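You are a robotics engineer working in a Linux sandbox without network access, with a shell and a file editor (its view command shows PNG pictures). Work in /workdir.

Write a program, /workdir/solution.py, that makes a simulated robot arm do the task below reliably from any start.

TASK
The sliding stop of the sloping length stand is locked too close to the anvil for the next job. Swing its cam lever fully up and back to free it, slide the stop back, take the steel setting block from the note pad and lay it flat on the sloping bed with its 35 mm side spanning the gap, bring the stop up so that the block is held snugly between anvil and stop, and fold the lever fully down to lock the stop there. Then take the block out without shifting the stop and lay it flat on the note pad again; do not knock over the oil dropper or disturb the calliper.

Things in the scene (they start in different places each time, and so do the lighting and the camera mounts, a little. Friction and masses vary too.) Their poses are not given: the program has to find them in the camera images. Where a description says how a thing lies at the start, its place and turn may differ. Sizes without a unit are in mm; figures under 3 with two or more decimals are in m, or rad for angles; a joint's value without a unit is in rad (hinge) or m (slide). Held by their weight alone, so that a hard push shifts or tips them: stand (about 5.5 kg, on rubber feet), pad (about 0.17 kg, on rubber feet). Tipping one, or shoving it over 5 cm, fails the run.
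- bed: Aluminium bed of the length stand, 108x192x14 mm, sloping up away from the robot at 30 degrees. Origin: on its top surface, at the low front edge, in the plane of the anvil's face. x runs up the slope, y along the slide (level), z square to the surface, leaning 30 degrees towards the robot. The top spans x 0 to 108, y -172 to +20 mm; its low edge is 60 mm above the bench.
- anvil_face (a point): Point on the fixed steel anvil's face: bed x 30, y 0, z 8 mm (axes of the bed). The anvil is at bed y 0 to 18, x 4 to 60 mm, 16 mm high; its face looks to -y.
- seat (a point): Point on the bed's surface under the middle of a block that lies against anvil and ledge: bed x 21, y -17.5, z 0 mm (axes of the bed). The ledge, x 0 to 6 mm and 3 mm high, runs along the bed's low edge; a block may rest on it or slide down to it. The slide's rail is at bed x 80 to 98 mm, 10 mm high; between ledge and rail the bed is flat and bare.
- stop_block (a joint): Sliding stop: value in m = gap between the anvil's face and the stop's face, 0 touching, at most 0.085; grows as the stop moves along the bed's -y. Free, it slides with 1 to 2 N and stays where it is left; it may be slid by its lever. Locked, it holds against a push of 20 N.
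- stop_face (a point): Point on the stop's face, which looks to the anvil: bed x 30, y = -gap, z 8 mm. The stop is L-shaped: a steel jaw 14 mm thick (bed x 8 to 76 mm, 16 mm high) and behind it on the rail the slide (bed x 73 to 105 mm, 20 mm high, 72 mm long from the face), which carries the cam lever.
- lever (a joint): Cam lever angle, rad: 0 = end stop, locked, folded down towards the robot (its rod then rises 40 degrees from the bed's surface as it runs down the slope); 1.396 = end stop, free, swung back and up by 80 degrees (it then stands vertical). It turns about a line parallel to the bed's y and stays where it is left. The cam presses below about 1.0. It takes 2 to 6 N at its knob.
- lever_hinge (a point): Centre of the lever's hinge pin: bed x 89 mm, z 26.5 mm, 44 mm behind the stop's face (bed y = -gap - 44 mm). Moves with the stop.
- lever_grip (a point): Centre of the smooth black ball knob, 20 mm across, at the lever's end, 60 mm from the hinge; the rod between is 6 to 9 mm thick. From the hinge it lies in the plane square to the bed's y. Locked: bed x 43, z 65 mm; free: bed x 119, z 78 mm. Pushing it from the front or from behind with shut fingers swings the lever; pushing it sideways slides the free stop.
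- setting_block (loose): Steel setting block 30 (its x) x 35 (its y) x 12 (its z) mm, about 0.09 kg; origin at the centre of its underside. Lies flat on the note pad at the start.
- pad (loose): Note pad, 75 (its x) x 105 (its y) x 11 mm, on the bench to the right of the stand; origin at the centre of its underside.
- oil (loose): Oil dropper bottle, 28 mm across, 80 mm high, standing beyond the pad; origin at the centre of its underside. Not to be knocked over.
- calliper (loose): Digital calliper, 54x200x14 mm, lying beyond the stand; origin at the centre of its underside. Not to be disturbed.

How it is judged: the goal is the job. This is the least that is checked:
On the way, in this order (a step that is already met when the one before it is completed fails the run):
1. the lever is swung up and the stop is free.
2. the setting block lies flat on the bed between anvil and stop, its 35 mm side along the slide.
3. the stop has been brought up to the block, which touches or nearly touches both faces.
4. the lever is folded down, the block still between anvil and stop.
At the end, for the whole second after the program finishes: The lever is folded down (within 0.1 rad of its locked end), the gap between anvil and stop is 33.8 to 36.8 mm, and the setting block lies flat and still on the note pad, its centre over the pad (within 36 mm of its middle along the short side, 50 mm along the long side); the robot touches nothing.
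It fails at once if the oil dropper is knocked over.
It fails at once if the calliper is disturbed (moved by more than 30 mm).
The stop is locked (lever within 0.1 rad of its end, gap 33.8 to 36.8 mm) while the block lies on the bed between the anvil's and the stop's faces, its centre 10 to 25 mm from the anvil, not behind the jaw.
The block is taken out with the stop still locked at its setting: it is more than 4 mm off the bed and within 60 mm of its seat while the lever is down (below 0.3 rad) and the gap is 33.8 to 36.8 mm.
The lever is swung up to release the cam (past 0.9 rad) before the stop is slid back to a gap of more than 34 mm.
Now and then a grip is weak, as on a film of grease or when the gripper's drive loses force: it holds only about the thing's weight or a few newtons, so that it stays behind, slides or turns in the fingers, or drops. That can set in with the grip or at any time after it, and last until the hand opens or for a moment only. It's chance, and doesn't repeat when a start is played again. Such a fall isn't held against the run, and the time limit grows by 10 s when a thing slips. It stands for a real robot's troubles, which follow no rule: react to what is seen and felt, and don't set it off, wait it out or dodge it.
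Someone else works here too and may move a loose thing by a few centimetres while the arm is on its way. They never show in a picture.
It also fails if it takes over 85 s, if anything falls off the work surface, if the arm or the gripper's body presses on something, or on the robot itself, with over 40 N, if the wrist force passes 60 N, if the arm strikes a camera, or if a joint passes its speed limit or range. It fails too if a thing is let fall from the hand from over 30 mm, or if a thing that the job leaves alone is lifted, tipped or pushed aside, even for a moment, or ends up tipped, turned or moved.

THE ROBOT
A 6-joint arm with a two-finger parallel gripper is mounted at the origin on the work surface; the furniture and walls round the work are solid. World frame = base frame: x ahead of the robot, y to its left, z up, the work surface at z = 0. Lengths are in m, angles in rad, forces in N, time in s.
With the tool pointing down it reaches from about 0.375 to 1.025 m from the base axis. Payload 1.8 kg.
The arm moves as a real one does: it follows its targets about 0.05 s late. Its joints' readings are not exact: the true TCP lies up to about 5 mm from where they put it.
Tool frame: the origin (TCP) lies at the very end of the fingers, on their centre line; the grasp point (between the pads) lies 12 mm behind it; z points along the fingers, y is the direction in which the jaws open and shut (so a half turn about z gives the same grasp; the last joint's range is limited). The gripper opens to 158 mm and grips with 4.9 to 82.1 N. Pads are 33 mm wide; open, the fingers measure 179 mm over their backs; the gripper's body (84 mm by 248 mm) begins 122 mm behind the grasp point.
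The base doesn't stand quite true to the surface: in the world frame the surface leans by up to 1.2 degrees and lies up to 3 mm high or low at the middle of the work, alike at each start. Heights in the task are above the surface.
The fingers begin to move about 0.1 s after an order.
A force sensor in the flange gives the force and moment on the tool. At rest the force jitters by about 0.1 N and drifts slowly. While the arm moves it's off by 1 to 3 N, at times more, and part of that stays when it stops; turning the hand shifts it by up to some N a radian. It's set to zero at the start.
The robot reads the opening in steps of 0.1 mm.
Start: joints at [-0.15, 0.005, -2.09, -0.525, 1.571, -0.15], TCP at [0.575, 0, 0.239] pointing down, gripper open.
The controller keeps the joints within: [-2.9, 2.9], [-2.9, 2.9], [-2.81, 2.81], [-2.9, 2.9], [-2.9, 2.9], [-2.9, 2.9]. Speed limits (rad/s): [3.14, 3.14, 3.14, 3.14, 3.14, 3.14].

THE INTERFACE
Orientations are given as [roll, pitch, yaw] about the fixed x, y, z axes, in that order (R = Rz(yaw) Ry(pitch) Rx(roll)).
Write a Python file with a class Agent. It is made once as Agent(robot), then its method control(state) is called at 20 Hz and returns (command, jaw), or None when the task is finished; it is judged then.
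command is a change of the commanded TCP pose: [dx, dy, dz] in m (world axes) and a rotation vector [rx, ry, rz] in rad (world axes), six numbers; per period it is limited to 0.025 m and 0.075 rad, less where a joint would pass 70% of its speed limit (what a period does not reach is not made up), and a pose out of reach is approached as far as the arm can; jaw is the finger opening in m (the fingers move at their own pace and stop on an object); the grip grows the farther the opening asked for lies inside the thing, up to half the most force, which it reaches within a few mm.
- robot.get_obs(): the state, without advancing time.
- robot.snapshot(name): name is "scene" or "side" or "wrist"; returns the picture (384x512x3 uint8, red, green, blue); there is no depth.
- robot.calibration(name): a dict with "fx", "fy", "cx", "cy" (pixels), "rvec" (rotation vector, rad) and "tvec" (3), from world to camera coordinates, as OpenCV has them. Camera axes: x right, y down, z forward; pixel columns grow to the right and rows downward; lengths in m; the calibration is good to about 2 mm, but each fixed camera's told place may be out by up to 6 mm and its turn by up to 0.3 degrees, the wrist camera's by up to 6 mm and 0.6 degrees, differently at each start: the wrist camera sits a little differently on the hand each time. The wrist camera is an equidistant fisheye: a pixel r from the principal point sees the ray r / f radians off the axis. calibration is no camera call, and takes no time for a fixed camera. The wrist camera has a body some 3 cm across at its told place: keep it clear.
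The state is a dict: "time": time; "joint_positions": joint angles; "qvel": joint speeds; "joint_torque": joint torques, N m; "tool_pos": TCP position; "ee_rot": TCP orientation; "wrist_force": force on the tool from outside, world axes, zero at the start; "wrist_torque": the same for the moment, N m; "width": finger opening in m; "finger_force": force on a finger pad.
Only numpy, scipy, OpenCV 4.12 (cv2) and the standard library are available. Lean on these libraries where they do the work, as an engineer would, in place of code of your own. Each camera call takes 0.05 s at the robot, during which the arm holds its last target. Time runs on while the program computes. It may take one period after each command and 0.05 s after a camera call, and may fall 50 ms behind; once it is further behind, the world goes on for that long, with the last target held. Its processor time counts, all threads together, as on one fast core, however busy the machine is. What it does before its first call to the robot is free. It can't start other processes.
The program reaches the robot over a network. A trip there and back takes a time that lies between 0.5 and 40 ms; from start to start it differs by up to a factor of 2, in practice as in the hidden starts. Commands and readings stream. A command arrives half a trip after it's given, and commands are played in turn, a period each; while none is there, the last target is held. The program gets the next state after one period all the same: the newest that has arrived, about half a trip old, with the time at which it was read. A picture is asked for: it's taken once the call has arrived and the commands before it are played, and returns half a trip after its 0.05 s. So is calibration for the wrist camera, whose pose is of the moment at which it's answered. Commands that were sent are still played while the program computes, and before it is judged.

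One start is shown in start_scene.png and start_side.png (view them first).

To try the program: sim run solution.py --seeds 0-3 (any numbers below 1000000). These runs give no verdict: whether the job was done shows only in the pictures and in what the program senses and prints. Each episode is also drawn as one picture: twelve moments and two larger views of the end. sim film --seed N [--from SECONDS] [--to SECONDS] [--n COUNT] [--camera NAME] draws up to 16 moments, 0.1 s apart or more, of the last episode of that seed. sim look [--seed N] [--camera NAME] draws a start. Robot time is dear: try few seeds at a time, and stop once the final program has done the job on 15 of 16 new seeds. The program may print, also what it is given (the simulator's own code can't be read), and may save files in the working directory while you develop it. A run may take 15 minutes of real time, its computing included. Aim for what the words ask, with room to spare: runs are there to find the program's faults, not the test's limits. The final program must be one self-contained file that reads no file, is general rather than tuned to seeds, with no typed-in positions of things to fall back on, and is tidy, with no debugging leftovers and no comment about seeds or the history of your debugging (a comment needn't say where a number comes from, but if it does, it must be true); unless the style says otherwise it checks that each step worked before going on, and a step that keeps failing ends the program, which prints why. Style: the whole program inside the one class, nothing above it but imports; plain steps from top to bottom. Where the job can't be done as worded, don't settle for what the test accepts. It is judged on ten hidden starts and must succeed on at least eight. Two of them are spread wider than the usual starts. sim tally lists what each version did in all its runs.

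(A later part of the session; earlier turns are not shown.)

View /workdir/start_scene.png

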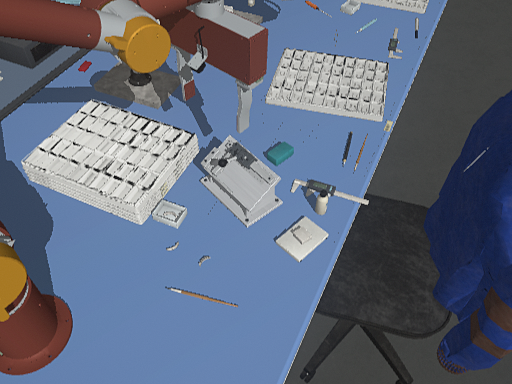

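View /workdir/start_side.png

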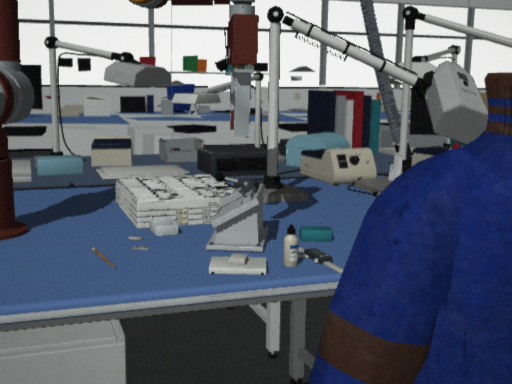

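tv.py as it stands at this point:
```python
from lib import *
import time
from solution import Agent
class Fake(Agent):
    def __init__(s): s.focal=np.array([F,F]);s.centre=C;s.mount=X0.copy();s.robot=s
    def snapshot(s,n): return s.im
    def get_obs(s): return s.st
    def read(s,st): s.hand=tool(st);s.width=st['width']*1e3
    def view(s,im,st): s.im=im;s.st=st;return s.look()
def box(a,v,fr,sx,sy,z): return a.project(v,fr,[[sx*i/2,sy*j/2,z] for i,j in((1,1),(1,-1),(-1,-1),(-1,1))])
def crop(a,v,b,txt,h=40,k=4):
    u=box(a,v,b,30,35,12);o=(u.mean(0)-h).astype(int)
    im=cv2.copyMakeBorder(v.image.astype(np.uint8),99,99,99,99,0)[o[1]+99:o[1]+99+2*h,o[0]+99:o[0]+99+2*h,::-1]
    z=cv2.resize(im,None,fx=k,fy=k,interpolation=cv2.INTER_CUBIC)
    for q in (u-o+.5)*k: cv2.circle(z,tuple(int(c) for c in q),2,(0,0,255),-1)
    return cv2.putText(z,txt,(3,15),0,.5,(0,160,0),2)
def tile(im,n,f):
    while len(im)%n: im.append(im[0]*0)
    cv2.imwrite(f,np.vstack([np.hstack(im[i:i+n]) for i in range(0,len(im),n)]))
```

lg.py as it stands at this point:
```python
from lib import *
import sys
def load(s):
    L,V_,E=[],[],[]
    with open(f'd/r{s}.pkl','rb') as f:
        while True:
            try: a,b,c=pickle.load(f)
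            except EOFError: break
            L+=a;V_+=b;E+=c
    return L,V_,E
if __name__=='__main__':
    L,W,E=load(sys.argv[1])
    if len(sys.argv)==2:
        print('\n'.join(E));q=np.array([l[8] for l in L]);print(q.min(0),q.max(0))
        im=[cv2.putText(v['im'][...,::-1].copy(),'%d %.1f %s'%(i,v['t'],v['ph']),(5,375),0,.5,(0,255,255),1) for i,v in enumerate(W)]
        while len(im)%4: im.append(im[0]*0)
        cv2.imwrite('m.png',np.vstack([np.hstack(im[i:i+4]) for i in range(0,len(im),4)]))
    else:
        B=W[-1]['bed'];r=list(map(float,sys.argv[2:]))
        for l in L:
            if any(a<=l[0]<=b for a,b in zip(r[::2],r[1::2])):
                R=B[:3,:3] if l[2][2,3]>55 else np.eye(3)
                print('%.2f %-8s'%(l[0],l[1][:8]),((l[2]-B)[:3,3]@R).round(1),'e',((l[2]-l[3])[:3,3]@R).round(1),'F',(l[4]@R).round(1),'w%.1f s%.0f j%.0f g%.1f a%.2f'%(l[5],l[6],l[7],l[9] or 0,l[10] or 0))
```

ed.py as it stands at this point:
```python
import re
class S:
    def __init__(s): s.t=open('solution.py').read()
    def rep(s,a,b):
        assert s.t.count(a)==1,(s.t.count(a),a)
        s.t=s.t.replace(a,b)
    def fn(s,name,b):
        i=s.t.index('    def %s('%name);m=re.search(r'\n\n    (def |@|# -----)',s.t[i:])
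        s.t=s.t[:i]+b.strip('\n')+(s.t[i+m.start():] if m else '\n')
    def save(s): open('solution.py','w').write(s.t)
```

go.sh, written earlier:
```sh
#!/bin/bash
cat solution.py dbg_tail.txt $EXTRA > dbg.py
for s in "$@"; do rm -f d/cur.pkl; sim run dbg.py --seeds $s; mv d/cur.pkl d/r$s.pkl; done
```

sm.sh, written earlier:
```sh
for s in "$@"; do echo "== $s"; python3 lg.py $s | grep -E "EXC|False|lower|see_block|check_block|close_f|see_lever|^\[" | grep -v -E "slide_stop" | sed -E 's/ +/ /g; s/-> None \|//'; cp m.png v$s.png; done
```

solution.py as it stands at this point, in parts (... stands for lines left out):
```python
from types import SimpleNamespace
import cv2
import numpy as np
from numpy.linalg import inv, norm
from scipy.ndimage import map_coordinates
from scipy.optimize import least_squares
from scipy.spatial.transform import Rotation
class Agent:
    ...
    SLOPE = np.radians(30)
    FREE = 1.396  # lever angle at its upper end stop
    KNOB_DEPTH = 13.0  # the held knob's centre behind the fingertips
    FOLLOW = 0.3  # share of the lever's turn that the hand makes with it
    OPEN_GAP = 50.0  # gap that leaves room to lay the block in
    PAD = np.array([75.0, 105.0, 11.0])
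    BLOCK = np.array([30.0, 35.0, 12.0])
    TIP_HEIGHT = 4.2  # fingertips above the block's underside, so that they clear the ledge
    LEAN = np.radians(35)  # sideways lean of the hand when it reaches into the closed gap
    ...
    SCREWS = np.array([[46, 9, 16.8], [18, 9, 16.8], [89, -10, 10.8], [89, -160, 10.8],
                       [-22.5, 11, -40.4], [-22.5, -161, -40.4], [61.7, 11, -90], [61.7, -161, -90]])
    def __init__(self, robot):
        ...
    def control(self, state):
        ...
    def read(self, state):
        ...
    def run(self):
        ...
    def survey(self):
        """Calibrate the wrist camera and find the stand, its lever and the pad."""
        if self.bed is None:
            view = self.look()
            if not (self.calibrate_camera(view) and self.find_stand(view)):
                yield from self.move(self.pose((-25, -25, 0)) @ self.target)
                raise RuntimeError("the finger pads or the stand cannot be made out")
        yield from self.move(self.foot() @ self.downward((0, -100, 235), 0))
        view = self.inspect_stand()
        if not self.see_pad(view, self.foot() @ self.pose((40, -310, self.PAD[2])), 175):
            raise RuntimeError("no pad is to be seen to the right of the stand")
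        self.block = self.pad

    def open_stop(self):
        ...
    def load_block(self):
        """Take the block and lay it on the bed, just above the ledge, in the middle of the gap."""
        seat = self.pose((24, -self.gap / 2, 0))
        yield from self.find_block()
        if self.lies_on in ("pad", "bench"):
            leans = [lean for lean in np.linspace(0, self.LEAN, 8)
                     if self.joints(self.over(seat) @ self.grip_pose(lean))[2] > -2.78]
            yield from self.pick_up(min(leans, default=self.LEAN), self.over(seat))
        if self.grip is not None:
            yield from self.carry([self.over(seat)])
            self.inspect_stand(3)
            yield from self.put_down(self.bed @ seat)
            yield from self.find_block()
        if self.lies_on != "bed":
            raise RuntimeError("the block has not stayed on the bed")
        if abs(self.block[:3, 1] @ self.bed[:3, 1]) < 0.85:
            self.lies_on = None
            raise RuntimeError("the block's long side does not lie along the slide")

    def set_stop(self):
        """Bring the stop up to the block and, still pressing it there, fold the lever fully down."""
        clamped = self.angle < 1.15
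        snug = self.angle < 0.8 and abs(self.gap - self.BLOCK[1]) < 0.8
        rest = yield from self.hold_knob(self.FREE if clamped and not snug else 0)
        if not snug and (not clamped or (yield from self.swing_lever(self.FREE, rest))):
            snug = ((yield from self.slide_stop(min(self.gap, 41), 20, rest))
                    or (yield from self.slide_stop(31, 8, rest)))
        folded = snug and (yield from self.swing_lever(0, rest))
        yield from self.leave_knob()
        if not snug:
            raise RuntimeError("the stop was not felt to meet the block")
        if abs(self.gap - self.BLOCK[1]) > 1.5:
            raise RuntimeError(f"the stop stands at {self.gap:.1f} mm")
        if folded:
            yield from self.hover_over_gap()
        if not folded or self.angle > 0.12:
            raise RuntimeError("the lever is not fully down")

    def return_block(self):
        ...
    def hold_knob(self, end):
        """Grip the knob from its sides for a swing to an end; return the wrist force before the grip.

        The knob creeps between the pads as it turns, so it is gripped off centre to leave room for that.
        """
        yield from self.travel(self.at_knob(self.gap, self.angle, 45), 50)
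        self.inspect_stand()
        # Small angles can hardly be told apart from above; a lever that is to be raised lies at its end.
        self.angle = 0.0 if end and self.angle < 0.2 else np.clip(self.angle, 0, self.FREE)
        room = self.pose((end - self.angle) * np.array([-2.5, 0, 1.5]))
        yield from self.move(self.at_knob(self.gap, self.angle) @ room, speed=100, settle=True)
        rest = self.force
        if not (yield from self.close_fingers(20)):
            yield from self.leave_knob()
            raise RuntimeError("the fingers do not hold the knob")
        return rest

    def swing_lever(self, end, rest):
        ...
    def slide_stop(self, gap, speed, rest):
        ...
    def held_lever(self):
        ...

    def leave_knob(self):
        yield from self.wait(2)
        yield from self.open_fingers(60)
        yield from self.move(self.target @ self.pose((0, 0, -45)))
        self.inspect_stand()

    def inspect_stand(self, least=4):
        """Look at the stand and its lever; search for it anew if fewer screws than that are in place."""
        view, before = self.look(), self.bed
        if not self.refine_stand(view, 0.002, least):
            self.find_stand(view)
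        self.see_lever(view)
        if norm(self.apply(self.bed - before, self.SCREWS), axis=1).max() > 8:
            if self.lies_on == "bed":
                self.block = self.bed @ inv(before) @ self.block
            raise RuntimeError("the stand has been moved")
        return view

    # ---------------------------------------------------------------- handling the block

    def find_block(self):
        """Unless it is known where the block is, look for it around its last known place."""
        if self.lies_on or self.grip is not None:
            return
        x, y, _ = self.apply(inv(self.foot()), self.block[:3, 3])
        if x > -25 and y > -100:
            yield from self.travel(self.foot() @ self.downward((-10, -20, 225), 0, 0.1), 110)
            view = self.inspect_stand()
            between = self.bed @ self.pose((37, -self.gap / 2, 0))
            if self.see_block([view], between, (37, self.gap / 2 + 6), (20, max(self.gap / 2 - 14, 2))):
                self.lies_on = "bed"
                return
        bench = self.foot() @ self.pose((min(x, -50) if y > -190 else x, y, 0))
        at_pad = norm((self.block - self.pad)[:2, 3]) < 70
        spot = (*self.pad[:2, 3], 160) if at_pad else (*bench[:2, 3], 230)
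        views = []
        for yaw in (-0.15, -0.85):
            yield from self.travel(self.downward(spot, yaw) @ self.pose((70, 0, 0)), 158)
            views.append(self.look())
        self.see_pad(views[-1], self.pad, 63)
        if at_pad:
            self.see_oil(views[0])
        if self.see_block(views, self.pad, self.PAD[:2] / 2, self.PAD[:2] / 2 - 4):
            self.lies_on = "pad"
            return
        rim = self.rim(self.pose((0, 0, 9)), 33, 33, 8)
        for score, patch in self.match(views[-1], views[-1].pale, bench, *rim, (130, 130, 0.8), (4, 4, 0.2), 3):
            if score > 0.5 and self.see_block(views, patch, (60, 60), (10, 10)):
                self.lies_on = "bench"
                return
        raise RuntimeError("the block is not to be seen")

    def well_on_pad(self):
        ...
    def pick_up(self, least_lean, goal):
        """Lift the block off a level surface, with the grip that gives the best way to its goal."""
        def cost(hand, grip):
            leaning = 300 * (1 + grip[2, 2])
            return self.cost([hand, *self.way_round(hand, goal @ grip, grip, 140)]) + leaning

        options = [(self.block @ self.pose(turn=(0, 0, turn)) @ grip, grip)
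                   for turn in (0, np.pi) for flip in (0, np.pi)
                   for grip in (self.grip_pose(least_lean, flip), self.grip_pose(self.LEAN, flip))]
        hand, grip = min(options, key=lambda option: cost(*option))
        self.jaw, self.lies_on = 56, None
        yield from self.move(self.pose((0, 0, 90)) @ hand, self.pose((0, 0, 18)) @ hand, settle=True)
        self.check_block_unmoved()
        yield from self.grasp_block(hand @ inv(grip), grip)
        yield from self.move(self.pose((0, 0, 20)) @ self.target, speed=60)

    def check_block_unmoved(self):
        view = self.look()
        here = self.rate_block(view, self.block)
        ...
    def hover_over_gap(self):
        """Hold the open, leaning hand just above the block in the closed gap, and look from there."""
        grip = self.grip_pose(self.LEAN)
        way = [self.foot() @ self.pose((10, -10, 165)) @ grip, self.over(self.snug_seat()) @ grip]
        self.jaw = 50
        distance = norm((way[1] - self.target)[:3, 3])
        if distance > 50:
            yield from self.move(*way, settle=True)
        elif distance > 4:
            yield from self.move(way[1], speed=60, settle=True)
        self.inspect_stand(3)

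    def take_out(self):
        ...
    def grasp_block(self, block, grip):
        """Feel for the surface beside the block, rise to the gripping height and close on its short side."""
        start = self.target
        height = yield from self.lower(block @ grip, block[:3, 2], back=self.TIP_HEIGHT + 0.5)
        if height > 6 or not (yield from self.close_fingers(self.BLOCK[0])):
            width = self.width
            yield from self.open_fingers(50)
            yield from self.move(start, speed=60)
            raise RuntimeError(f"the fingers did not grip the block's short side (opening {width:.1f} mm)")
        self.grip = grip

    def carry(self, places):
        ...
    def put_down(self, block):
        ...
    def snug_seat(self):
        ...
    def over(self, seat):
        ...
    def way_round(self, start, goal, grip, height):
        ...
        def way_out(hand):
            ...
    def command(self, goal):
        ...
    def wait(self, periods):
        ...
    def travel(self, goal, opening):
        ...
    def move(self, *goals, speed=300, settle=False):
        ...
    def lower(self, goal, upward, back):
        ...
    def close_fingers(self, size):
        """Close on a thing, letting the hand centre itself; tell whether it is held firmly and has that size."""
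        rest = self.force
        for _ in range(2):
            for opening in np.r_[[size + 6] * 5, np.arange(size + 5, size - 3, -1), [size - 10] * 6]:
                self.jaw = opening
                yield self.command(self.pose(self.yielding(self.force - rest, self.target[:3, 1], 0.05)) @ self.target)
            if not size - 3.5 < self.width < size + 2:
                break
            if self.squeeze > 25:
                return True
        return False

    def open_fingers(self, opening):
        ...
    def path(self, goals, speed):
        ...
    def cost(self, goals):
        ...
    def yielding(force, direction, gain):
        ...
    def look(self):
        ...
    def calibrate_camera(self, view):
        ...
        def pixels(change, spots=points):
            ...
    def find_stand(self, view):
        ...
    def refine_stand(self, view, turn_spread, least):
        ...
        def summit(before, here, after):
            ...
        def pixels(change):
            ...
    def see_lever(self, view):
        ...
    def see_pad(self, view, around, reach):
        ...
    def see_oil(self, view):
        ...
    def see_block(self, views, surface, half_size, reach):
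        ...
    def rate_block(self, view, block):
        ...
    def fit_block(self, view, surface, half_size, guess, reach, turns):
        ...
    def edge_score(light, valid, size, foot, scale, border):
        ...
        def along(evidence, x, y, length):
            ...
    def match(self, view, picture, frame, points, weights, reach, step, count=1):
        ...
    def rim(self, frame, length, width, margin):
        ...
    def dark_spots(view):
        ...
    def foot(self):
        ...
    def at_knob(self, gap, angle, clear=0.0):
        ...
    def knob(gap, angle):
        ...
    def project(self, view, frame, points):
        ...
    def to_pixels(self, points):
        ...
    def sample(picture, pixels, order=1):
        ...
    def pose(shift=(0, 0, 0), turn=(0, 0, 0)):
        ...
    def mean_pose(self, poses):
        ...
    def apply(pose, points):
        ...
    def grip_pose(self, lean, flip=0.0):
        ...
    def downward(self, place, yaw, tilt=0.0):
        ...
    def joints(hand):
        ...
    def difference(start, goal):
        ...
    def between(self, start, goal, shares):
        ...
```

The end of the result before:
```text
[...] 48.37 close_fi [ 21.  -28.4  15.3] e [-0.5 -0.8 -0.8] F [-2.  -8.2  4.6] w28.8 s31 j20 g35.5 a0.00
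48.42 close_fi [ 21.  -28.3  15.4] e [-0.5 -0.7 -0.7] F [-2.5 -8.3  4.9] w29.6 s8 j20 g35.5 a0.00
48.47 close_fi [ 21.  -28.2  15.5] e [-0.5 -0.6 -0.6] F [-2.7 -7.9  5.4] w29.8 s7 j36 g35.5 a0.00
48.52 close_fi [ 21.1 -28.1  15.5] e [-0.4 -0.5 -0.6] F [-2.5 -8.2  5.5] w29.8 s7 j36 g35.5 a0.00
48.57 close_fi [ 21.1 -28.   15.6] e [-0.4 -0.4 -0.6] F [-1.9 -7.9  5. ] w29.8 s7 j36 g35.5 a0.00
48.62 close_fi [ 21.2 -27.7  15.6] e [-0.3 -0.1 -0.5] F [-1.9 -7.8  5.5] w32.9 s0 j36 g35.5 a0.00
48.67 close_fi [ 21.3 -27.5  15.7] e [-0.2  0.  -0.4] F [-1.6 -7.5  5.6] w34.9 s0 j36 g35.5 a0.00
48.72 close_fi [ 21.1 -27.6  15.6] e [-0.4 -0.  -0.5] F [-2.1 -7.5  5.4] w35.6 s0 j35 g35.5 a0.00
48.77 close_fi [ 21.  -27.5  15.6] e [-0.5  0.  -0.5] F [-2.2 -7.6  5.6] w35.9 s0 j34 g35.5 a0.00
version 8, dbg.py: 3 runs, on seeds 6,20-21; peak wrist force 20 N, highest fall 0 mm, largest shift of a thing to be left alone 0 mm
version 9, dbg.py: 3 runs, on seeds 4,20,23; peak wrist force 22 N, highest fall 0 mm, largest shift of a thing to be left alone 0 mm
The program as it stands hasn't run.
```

```bash
cd /workdir; cat > tg.py <<'E'
from tv import *
from lg import load
import sys
out=[]
for s in sys.argv[1:]:
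    W=load(s)[1];i=max(i for i,w in enumerate(W) if w['ph'].endswith('set_stop/leave_knob'));w=W[i]
    a=Fake();a.mount=w['mount'];a.bed=w['bed'];v=a.view(w['im'],LL[0][0][3]);v.hand=w['hand'];a.refine_stand(v,.002,4);a.see_lever(v)
    M=inv(v.hand@a.mount)@a.bed
    r=rect(w['im'][...,::-1].copy(),M,16,(0,75),(-55,25),.2)
    for y in (18,0,-35,-49):
        for y0 in (20,110,330): cv2.line(r,(int((25-y)*5),y0),(int((25-y)*5),y0+25),(0,0,255))
    ys=np.arange(-120,-20,.1);P=np.stack(np.broadcast_arrays(np.arange(78,102.)[:,None],ys,20.),-1);p=a.sample(v.image[...,1],a.project(v,a.bed,P),3).mean(0);d=np.gradient(p)
    e1=ys[800:920][d[800:920].argmax()];e2=ys[60:200][d[60:200].argmin()]
    print(s,a.gap,'slide ends',round(-e1,1),round(-e2-72,1),round((-e1-e2-72)/2,1))
    out.append(cv2.putText(r,s,(3,15),0,.5,(0,160,0),2))
tile(out,4,'m.png')
E
python3 tg.py 25 6 21 20 4 23
```

View /workdir/m.png

```text
25 35.5 slide ends 35.4 35.4 35.4
6 35.5 slide ends 35.5 35.2 35.4
21 35.25 slide ends 34.9 35.1 35.0
20 35.5 slide ends 30.4 35.1 32.8
4 36.0 slide ends 35.4 35.5 35.5
23 35.25 slide ends 35.4 35.1 35.3
```

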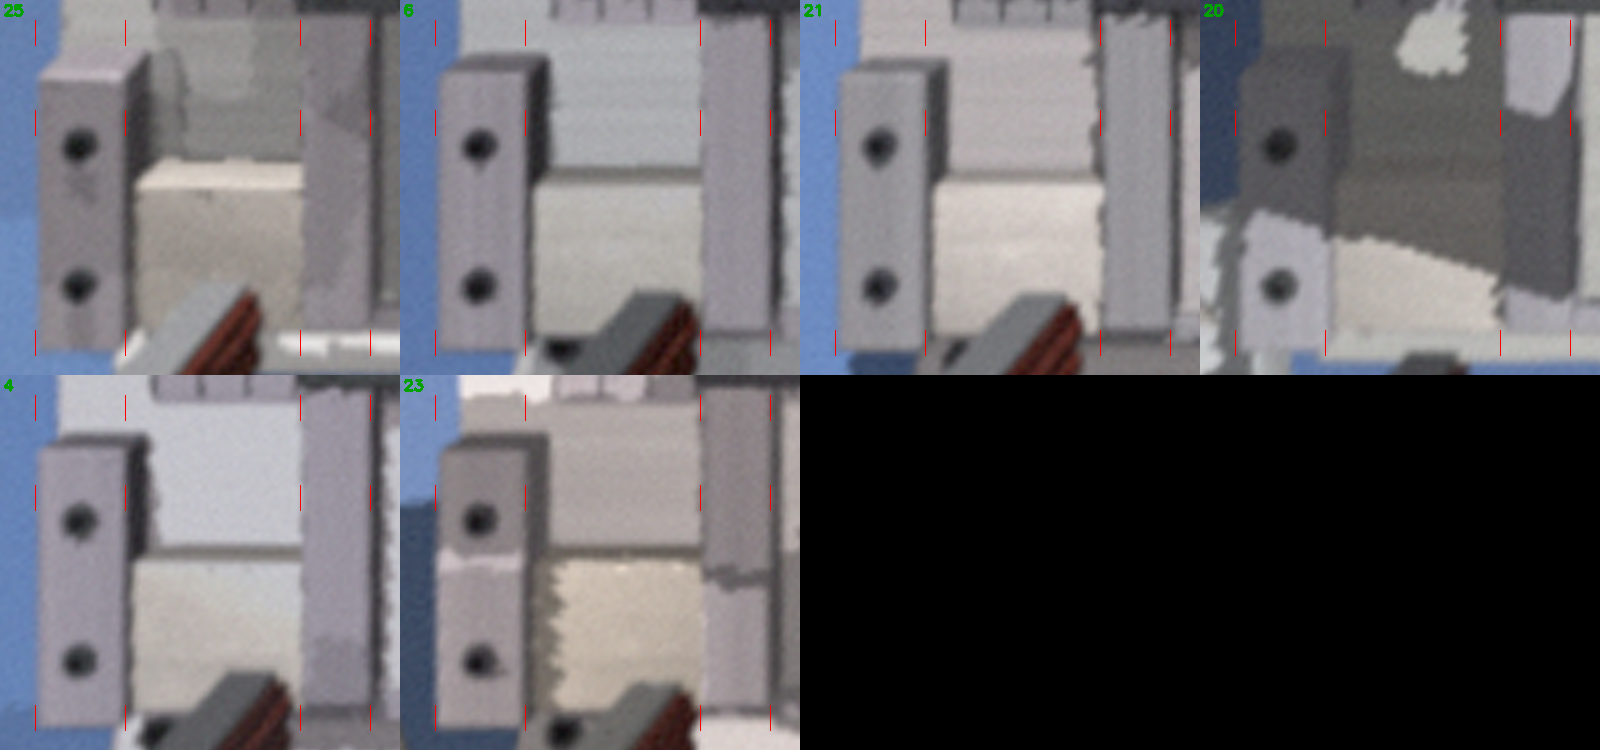

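```bash
cd /workdir; python3 - <<'E'
from ed import S
s=S()
s.fn('inspect_stand','''
    def inspect_stand(self, least=4):
        """Look at the stand and return the view; search anew if fewer screws than the least are in place."""
        view, before = self.look(), self.bed
        if not self.refine_stand(view, 0.002, least):
            self.find_stand(view)
        if norm(self.apply(self.bed - before, self.SCREWS), axis=1).max() > 8:
            if self.lies_on == "bed":
                self.block = self.bed @ inv(before) @ self.block
            raise RuntimeError("the stand has been moved")
        return view
''')
s.rep('''        view = self.inspect_stand()
        if not self.see_pad''','''        view = self.inspect_stand()
        self.see_lever(view)
        if not self.see_pad''')
s.t=s.t.replace('''\n        self.inspect_stand()\n''','''\n        self.see_lever(self.inspect_stand())\n''')
s.rep('''settle=True)
        self.inspect_stand(3)
''','''settle=True)
        self.see_lever(self.inspect_stand(3))
''')
s.rep('elif distance > 4:','elif distance > 7:')
s.rep('''        if abs(self.block[:3, 1] @ self.bed[:3, 1]) < 0.85:
            self.lies_on = None
            raise RuntimeError("the block's long side does not lie along the slide")
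''','')
s.rep('''            snug = ((yield from self.slide_stop(min(self.gap, 41), 20, rest))
                    or (yield from self.slide_stop(31, 8, rest)))
''','''            met = self.gap > 43 and (yield from self.slide_stop(41, 20, rest))
            met = met or (yield from self.slide_stop(31, 8, rest))
            snug = met and abs(self.held_lever()[0] - self.BLOCK[1]) < 3
''')
s.rep('the stop was not felt to meet the block','the stop was not felt to meet the block at its full length')
s.rep('abs(self.gap - self.BLOCK[1]) > 1.5','abs(self.gap - self.BLOCK[1]) > 1.7')
s.rep('abs(self.gap - self.BLOCK[1]) < 0.8','abs(self.gap - self.BLOCK[1]) < 1.1')
s.rep('''        if x > -25 and y > -100:
            yield from self.travel(self.foot() @ self.downward((-10, -20, 225), 0, 0.1), 110)
            view = self.inspect_stand()
''','''        for ahead, tilt in ((-10, 0.1), (35, -0.1)) if x > -25 and y > -100 else ():
            yield from self.travel(self.foot() @ self.downward((ahead, -20, 225), 0, tilt), 110)
            view = self.inspect_stand()
            self.see_lever(view)
''')
s.rep('''        yield from self.move(self.pose((0, 0, 20)) @ self.target, speed=60)
''','''        yield from self.move(self.pose((0, 0, 20)) @ self.target, speed=60)
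        if self.squeeze < self.FIRM:
            yield from self.put_down(hand @ inv(grip))
            raise RuntimeError("the grip has gone weak")
''')
s.rep('self.squeeze > 25','self.squeeze > self.FIRM')
s.rep('''    PAD = np''','''    FIRM = 25.0  # least finger force of a sound grip
    PAD = np''')
s.rep('if height > 6 or','if height > 4 or')
s.save()
E
./go.sh 100 101 102 103 104 105 | grep -v -E "drawn|1 run|printed"; bash sm.sh 100 101 102 103 104 105 | grep -v -E "see_lever|sq=41|check_bl"
```

```text
seed 100: ran (64.7 s, 7.05 s of it while the program computed)
  peaks (forces smoothed over 0.04 s; joint_speed as a share of its limit): {'wrist_N': 44.5, 'joint_speed': 0.57}
    load_block: the block has not stayed on the bed.
    load_block: the fingers did not grip the block's short side (opening 56.0 mm).
    load_block: the fingers did not grip the block's short side (opening 56.0 mm).
    load_block: the fingers did not grip the block's short side (opening 20.4 mm).
    load_block: the fingers did not grip the block's short side (opening 20.4 mm).
    Giving up: load_block keeps failing for the reasons above.
seed 101: ran (67.22 s, 2.98 s of it while the program computed)
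  peaks (forces smoothed over 0.04 s; joint_speed as a share of its limit): {'wrist_N': 19.75, 'joint_speed': 0.57}
    load_block: the fingers did not grip the block's short side (opening 29.9 mm).
    Done: the stop is locked at the block's length and the block is back on the pad.
seed 102: stopped at 57.49 s: the force at the wrist passed 60 N (57.49 s, 6.95 s of it while the program computed)
  peaks (forces smoothed over 0.04 s; joint_speed as a share of its limit): {'wrist_N': 70.23, 'joint_speed': 0.57}; upsets: ['stand was moved 26 mm at 0.6 s']
    survey: the stand has been moved.
    load_block: the block has slipped from the fingers.
    load_block: the block has not stayed on the bed.
    load_block: the hand has run into something.
seed 103: ran (56.75 s, 2.08 s of it while the program computed)
  peaks (forces smoothed over 0.04 s; joint_speed as a share of its limit): {'wrist_N': 17.98, 'joint_speed': 0.59}; upsets: ['stand was moved 18 mm at 0.6 s']
    survey: the stand has been moved.
    Done: the stop is locked at the block's length and the block is back on the pad.
seed 104: ran (65.51 s, 2.09 s of it while the program computed)
  peaks (forces smoothed over 0.04 s; joint_speed as a share of its limit): {'wrist_N': 19.22, 'joint_speed': 0.57}
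    return_block: the fingers did not grip the block's short side (opening 50.0 mm).
    Done: the stop is locked at the block's length and the block is back on the pad.
seed 105: ran (56.53 s, 2.25 s of it while the program computed)
  peaks (forces smoothed over 0.04 s; joint_speed as a share of its limit): {'wrist_N': 18.13, 'joint_speed': 0.57}; upsets: ['stand was moved 29 mm at 2.0 s']
    open_stop: the stand has been moved.
    Done: the stop is locked at the block's length and the block is back on the pad.
== 100
 13.2- 13.2 see_block -> True | [ 447.1 -283.5 11.7 0.4 1. -74.6] [0.89 0.75 0.93 0.82 0.69 0.64 0.93 0.82 0.69 0.63]
 16.3- 16.3 rate_block -> 0.63
 16.3- 18.4 lower -> -4.38
 23.3- 25.5 lower -> -0.30 | [ 24.2 -27.6 -0.3 -0. -0.1 0. ]
 29.7- 29.7 see_block -> False | [539.6 -19.6 75.8 1.7 -30.3 2.2] [0.32 0.27 0.24]
 30.6- 30.6 see_block -> False | [539.6 -19.6 75.8 1.7 -30.3 2.2] [0.31 0.34 0.32]
 32.5- 32.5 see_block -> False | [539.6 -19.6 75.8 1.7 -30.3 2.2] [ 0.03 -0.08 0.03 -0.09 0.03 -0.08 0.03 -0.08 0.03 -0.09]
 32.5- 32.5 see_block -> True | [390.1 -10.8 5.7 -0.6 -1.2 107.3] [0.34 0.32 0.36 0.32 0.27 0.29 0.36 0.32 0.29 0.29]
 10.6- 32.5 load_block -> EXC the block has not stayed on the bed
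 35.9- 35.9 rate_block -> 0.22
 35.9- 36.4 lower -> 16.90
 35.9- 37.2 grasp_block -> EXC the fingers did not grip the block's short side (opening 56.0 mm)
 32.5- 37.2 pick_up -> EXC the fingers did not grip the block's short side (opening 56.0 mm)
 32.5- 37.2 load_block -> EXC the fingers did not grip the block's short side (opening 56.0 mm)
 39.8- 39.8 see_block -> False | [390.1 -10.8 5.7 -0.6 -1.2 107.3] [-0.05 0.16 -0.05 -0.06 -0.06 -0.08 -0.08 0.19 -0.08 0.17]
 39.8- 39.8 see_block -> True | [407.9 -3.8 5.9 1.3 -0.5 16.4] [0.59 0.34 0.61 0.31 0.58 0.32 0.53 0.35 0.54 0.35]
 42.9- 42.9 rate_block -> 0.20
 42.9- 43.4 lower -> 17.32
 42.9- 44.2 grasp_block -> EXC the fingers did not grip the block's short side (opening 56.0 mm)
 39.8- 44.2 pick_up -> EXC the fingers did not grip the block's short side (opening 56.0 mm)
 37.2- 44.2 load_block -> EXC the fingers did not grip the block's short side (opening 56.0 mm)
 47.4- 47.4 see_block -> False | [407.9 -3.8 5.9 1.3 -0.5 16.4] [-0.08 -0.03 -0.07 -0.1 -0.1 -0.12 -0.15 -0.08 -0.12 -0.09]
 47.4- 47.4 see_block -> True | [405.6 -6.9 5.8 -0.5 -1.3 105.9] [0.48 0.36 0.52 0.32 0.47 0.32 0.4 0.37 0.19 0.34]
 50.6- 50.6 rate_block -> 0.41
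 50.6- 51.9 lower -> 2.01
 51.9- 52.9 close_fingers -> False | w=20.4 sq=7
 50.6- 53.8 grasp_block -> EXC the fingers did not grip the block's short side (opening 20.4 mm)
 47.4- 53.8 pick_up -> EXC the fingers did not grip the block's short side (opening 20.4 mm)
 44.2- 53.8 load_block -> EXC the fingers did not grip the block's short side (opening 20.4 mm)
 56.5- 56.5 see_block -> False | [405.6 -6.9 5.8 -0.5 -1.3 105.9] [-0.08 -0. -0.08 -0.09 -0.09 -0.12 -0.1 -0.05 -0.08 -0.07]
 56.5- 56.5 see_block -> True | [405.4 -7. 5.8 -0.6 -1.2 107.4] [0.51 0.36 0.54 0.31 0.52 0.31 0.49 0.37 0.21 0.33]
 60.2- 60.2 rate_block -> 0.39
 60.2- 61.5 lower -> 2.03
 61.5- 62.4 close_fingers -> False | w=20.4 sq=7
 60.2- 63.4 grasp_block -> EXC the fingers did not grip the block's short side (opening 20.4 mm)
 56.5- 63.4 pick_up -> EXC the fingers did not grip the block's short side (opening 20.4 mm)
 53.8- 63.4 load_block -> EXC the fingers did not grip the block's short side (opening 20.4 mm)
[-0.74 -0.33 -2.73 -2.23 1.53 -1.89] [-0.15 0.65 -1.89 -0.31 1.78 1.05]
== 101
 12.8- 12.8 see_block -> True | [ 509.5 -291.9 11.7 0.9 -0.3 11.7] [0.66 0.72 0.77 0.82 0.61 0.64 0.78 0.82 0.61 0.64]
 15.4- 15.4 rate_block -> 0.73
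 15.4- 17.5 lower -> -4.56
 17.5- 19.4 close_fingers -> False | w=29.9 sq=17
 15.4- 20.4 grasp_block -> EXC the fingers did not grip the block's short side (opening 29.9 mm)
 12.8- 20.4 pick_up -> EXC the fingers did not grip the block's short side (opening 29.9 mm)
 10.2- 20.4 load_block -> EXC the fingers did not grip the block's short side (opening 29.9 mm)
 23.6- 23.6 see_block -> True | [ 509.2 -292. 11.7 0.9 -0.3 12.2] [0.65 0.82 0.77 0.88 0.62 0.67 0.75 0.91 0.6 0.69]
 26.4- 26.4 rate_block -> 0.68
 26.4- 28.5 lower -> -4.56
 34.4- 36.6 lower -> -0.48 | [ 24.3 -26.9 -0.5 0. -0.1 0. ]
 40.8- 40.8 see_block -> True | [546.5 0.5 75.8 2.1 -29.8 -12.9] [0.51 0.48 0.41]
 54.4- 57.0 lower -> -1.81
 62.2- 64.5 lower -> -1.36 | [ 0.4 0.8 -1.4 -0.1 -0.1 60. ]
 65.9- 65.9 rate_block -> 0.80
[-0.69 -0.15 -2.69 -2.23 0.83 -0.47] [ 0.24 0.65 -1.92 -0.32 1.64 2.1 ]
== 102
 1.4- 1.4 refine_stand -> False | [475.4 -18. 65.3 0.9 -29.8 -6.1]
 0.0- 1.4 survey -> EXC the stand has been moved
 13.7- 13.7 see_block -> True | [ 437.2 -339. 11.9 0.4 0.8 -49.7] [0.51 0.52 0.58 0.56 0.4 0.42 0.59 0.57 0.4 0.44]
 17.2- 17.2 rate_block -> 0.32
 17.2- 20.0 lower -> -6.55
 21.7- 21.8 lower -> EXC the block has slipped from the fingers
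 21.7- 21.8 put_down -> EXC the block has slipped from the fingers
 13.7- 21.8 pick_up -> EXC the block has slipped from the fingers
 11.0- 21.8 load_block -> EXC the block has slipped from the fingers
 25.8- 25.8 see_block -> True | [ 442.3 -332.5 12. 0.4 0.8 -50.2] [0.54 0.58 0.59 0.58 0.39 0.43 0.59 0.58 0.39 0.43]
 29.4- 29.4 rate_block -> 0.31
 29.4- 32.1 lower -> -6.40
 37.2- 39.3 lower -> 0.95 | [ 24.2 -27.3 0.9 -0.1 -0.1 0. ]
 43.6- 43.6 see_block -> False | [471.7 -38.7 74.5 1.1 -29.8 -6.5] [0.29 0.29 0.28]
 44.5- 44.5 see_block -> False | [471.7 -38.7 74.5 1.1 -29.8 -6.5] [0.3 0.31 0.27]
 46.3- 46.3 see_block -> False | [471.7 -38.7 74.5 1.1 -29.8 -6.5] [ 0.12 0.04 0.13 -0.05 0.08 -0.07 0.12 0.08 0.05 0.06]
 46.3- 46.3 see_block -> False | [471.7 -38.7 74.5 1.1 -29.8 -6.5] [0.14 0.4 0.14 0.4 0.12 0.37 0.11 0.44 0.11 0.4 ]
 46.3- 46.3 see_block -> False | [471.7 -38.7 74.5 1.1 -29.8 -6.5] [ 0.2 0.24 0.2 0.06 0.1 0.15 -0.01 0.25 0.04 0.13]
 46.3- 46.3 see_block -> True | [410.3 -6.5 6.8 -0.1 -1. 105.1] [0.28 0.39 0.29 0.38 0.24 0.34 0.21 0.43 0.1 0.41]
 21.8- 46.3 load_block -> EXC the block has not stayed on the bed
 50.5- 50.5 rate_block -> -0.02
 50.5- 50.9 lower -> 17.56
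 51.2- 52.0 move -> EXC the hand has run into something
 50.5- 52.0 grasp_block -> EXC the hand has run into something
 46.3- 52.0 pick_up -> EXC the hand has run into something
 46.3- 52.0 load_block -> EXC the hand has run into something
 55.0- 55.0 see_block -> False | [410.3 -6.5 6.8 -0.1 -1. 105.1] [0.13 0.08 0.15 0.12 0.09 0.08 0.14 0.11 0.09 0.07]
 55.0- 55.0 see_block -> True | [522.7 104.8 8.3 -0.1 -1. 104.1] [0.39 0.36 0.39 0.36 0.26 0.29 0.4 0.36 0.26 0.28]
[-0.82 -0.36 -2.78 -2.37 1.09 -0.59] [ 0.06 0.74 -1.96 -0.17 1.66 1.93]
== 103
 1.4- 1.4 refine_stand -> False | [477.2 -28.4 63.3 1.4 -29.9 -3.9]
 0.0- 1.4 survey -> EXC the stand has been moved
 13.7- 13.7 see_block -> True | [ 428.9 -313.1 10.9 0.3 1.1 -70.2] [0.88 0.59 0.92 0.67 0.71 0.55 0.93 0.67 0.72 0.55]
 16.9- 16.9 rate_block -> 0.58
 16.9- 19.0 lower -> -3.95
 23.9- 25.5 lower -> 6.01 | [ 24.5 -27.3 5.9 -0.1 -0.2 0. ]
 29.8- 29.8 see_block -> True | [495.8 -74.9 74.4 1.3 -30.2 -4. ] [0.53 0.47 0.38]
 43.4- 46.1 lower -> -2.60
 51.8- 54.1 lower -> -0.86 | [ 0.3 0.2 -0.9 -0.1 0. 148.9]
 55.5- 55.5 rate_block -> 0.59
[-0.89 -0.27 -2.81 -2.56 0.93 -1.92] [ 0.04 0.99 -1.97 -0.32 1.79 1.7 ]
== 104
 13.5- 13.5 see_block -> True | [ 538.4 -353.8 11.4 0.9 -0.2 -2.2] [0.35 0.67 0.4 0.74 0.27 0.54 0.4 0.74 0.27 0.54]
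 16.2- 16.2 rate_block -> 0.54
 16.2- 18.5 lower -> -5.23
 23.6- 25.8 lower -> -0.83 | [ 24.2 -26.4 -0.9 -0. -0.1 0. ]
 30.1- 30.1 see_block -> True | [542.5 -57.1 93.9 -2.4 29.9 167.3] [0.33 0.33 0.35]
 43.8- 45.4 lower -> 7.19
 43.8- 46.3 grasp_block -> EXC the fingers did not grip the block's short side (opening 50.0 mm)
 43.7- 46.3 take_out -> EXC the fingers did not grip the block's short side (opening 50.0 mm)
 43.7- 46.3 return_block -> EXC the fingers did not grip the block's short side (opening 50.0 mm)
 49.1- 49.1 see_block -> True | [514.6 -35.4 76.4 0.8 -29.9 -9.3] [0.43 0.42 0.29]
 52.5- 55.2 lower -> -3.49
 60.6- 62.9 lower -> -0.34 | [ 0.4 0.6 -0.6 -0.1 -0.1 60. ]
 64.2- 64.2 rate_block -> 0.71
[-0.74 -0.24 -2.75 -2.35 0.85 -0.52] [ 0.15 0.69 -1.85 -0.3 1.7 1.95]
== 105
 2.5- 2.5 refine_stand -> False | [539.1 -32.2 64.6 1. -29.4 -7. ]
 1.3- 2.5 hold_knob -> EXC the stand has been moved
 1.3- 2.5 open_stop -> EXC the stand has been moved
 14.0- 14.0 see_block -> True | [ 497.1 -307.3 11.5 -0.8 0.7 -111.1] [0.6 0.71 0.58 0.7 0.4 0.61 0.58 0.7 0.4 0.59]
 16.7- 16.7 rate_block -> 0.51
 16.7- 18.9 lower -> -4.80
 23.8- 26.0 lower -> -0.61 | [ 24.4 -27. -0.6 0. -0.1 0. ]
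 30.2- 30.2 see_block -> True | [576.4 -40.6 74.7 -0.5 -29.7 -3.7] [0.49 0.46 0.4 ]
 44.2- 46.7 lower -> -1.21
 52.0- 53.9 lower -> -0.86 | [ -0.9 -0.3 -0.9 -0.1 -0.1 -121.1]
 55.2- 55.2 rate_block -> 0.62
[-0.71 -0.07 -2.62 -2.14 0.87 -0.49] [ 0.12 0.69 -1.79 -0.27 1.71 1.91]
```

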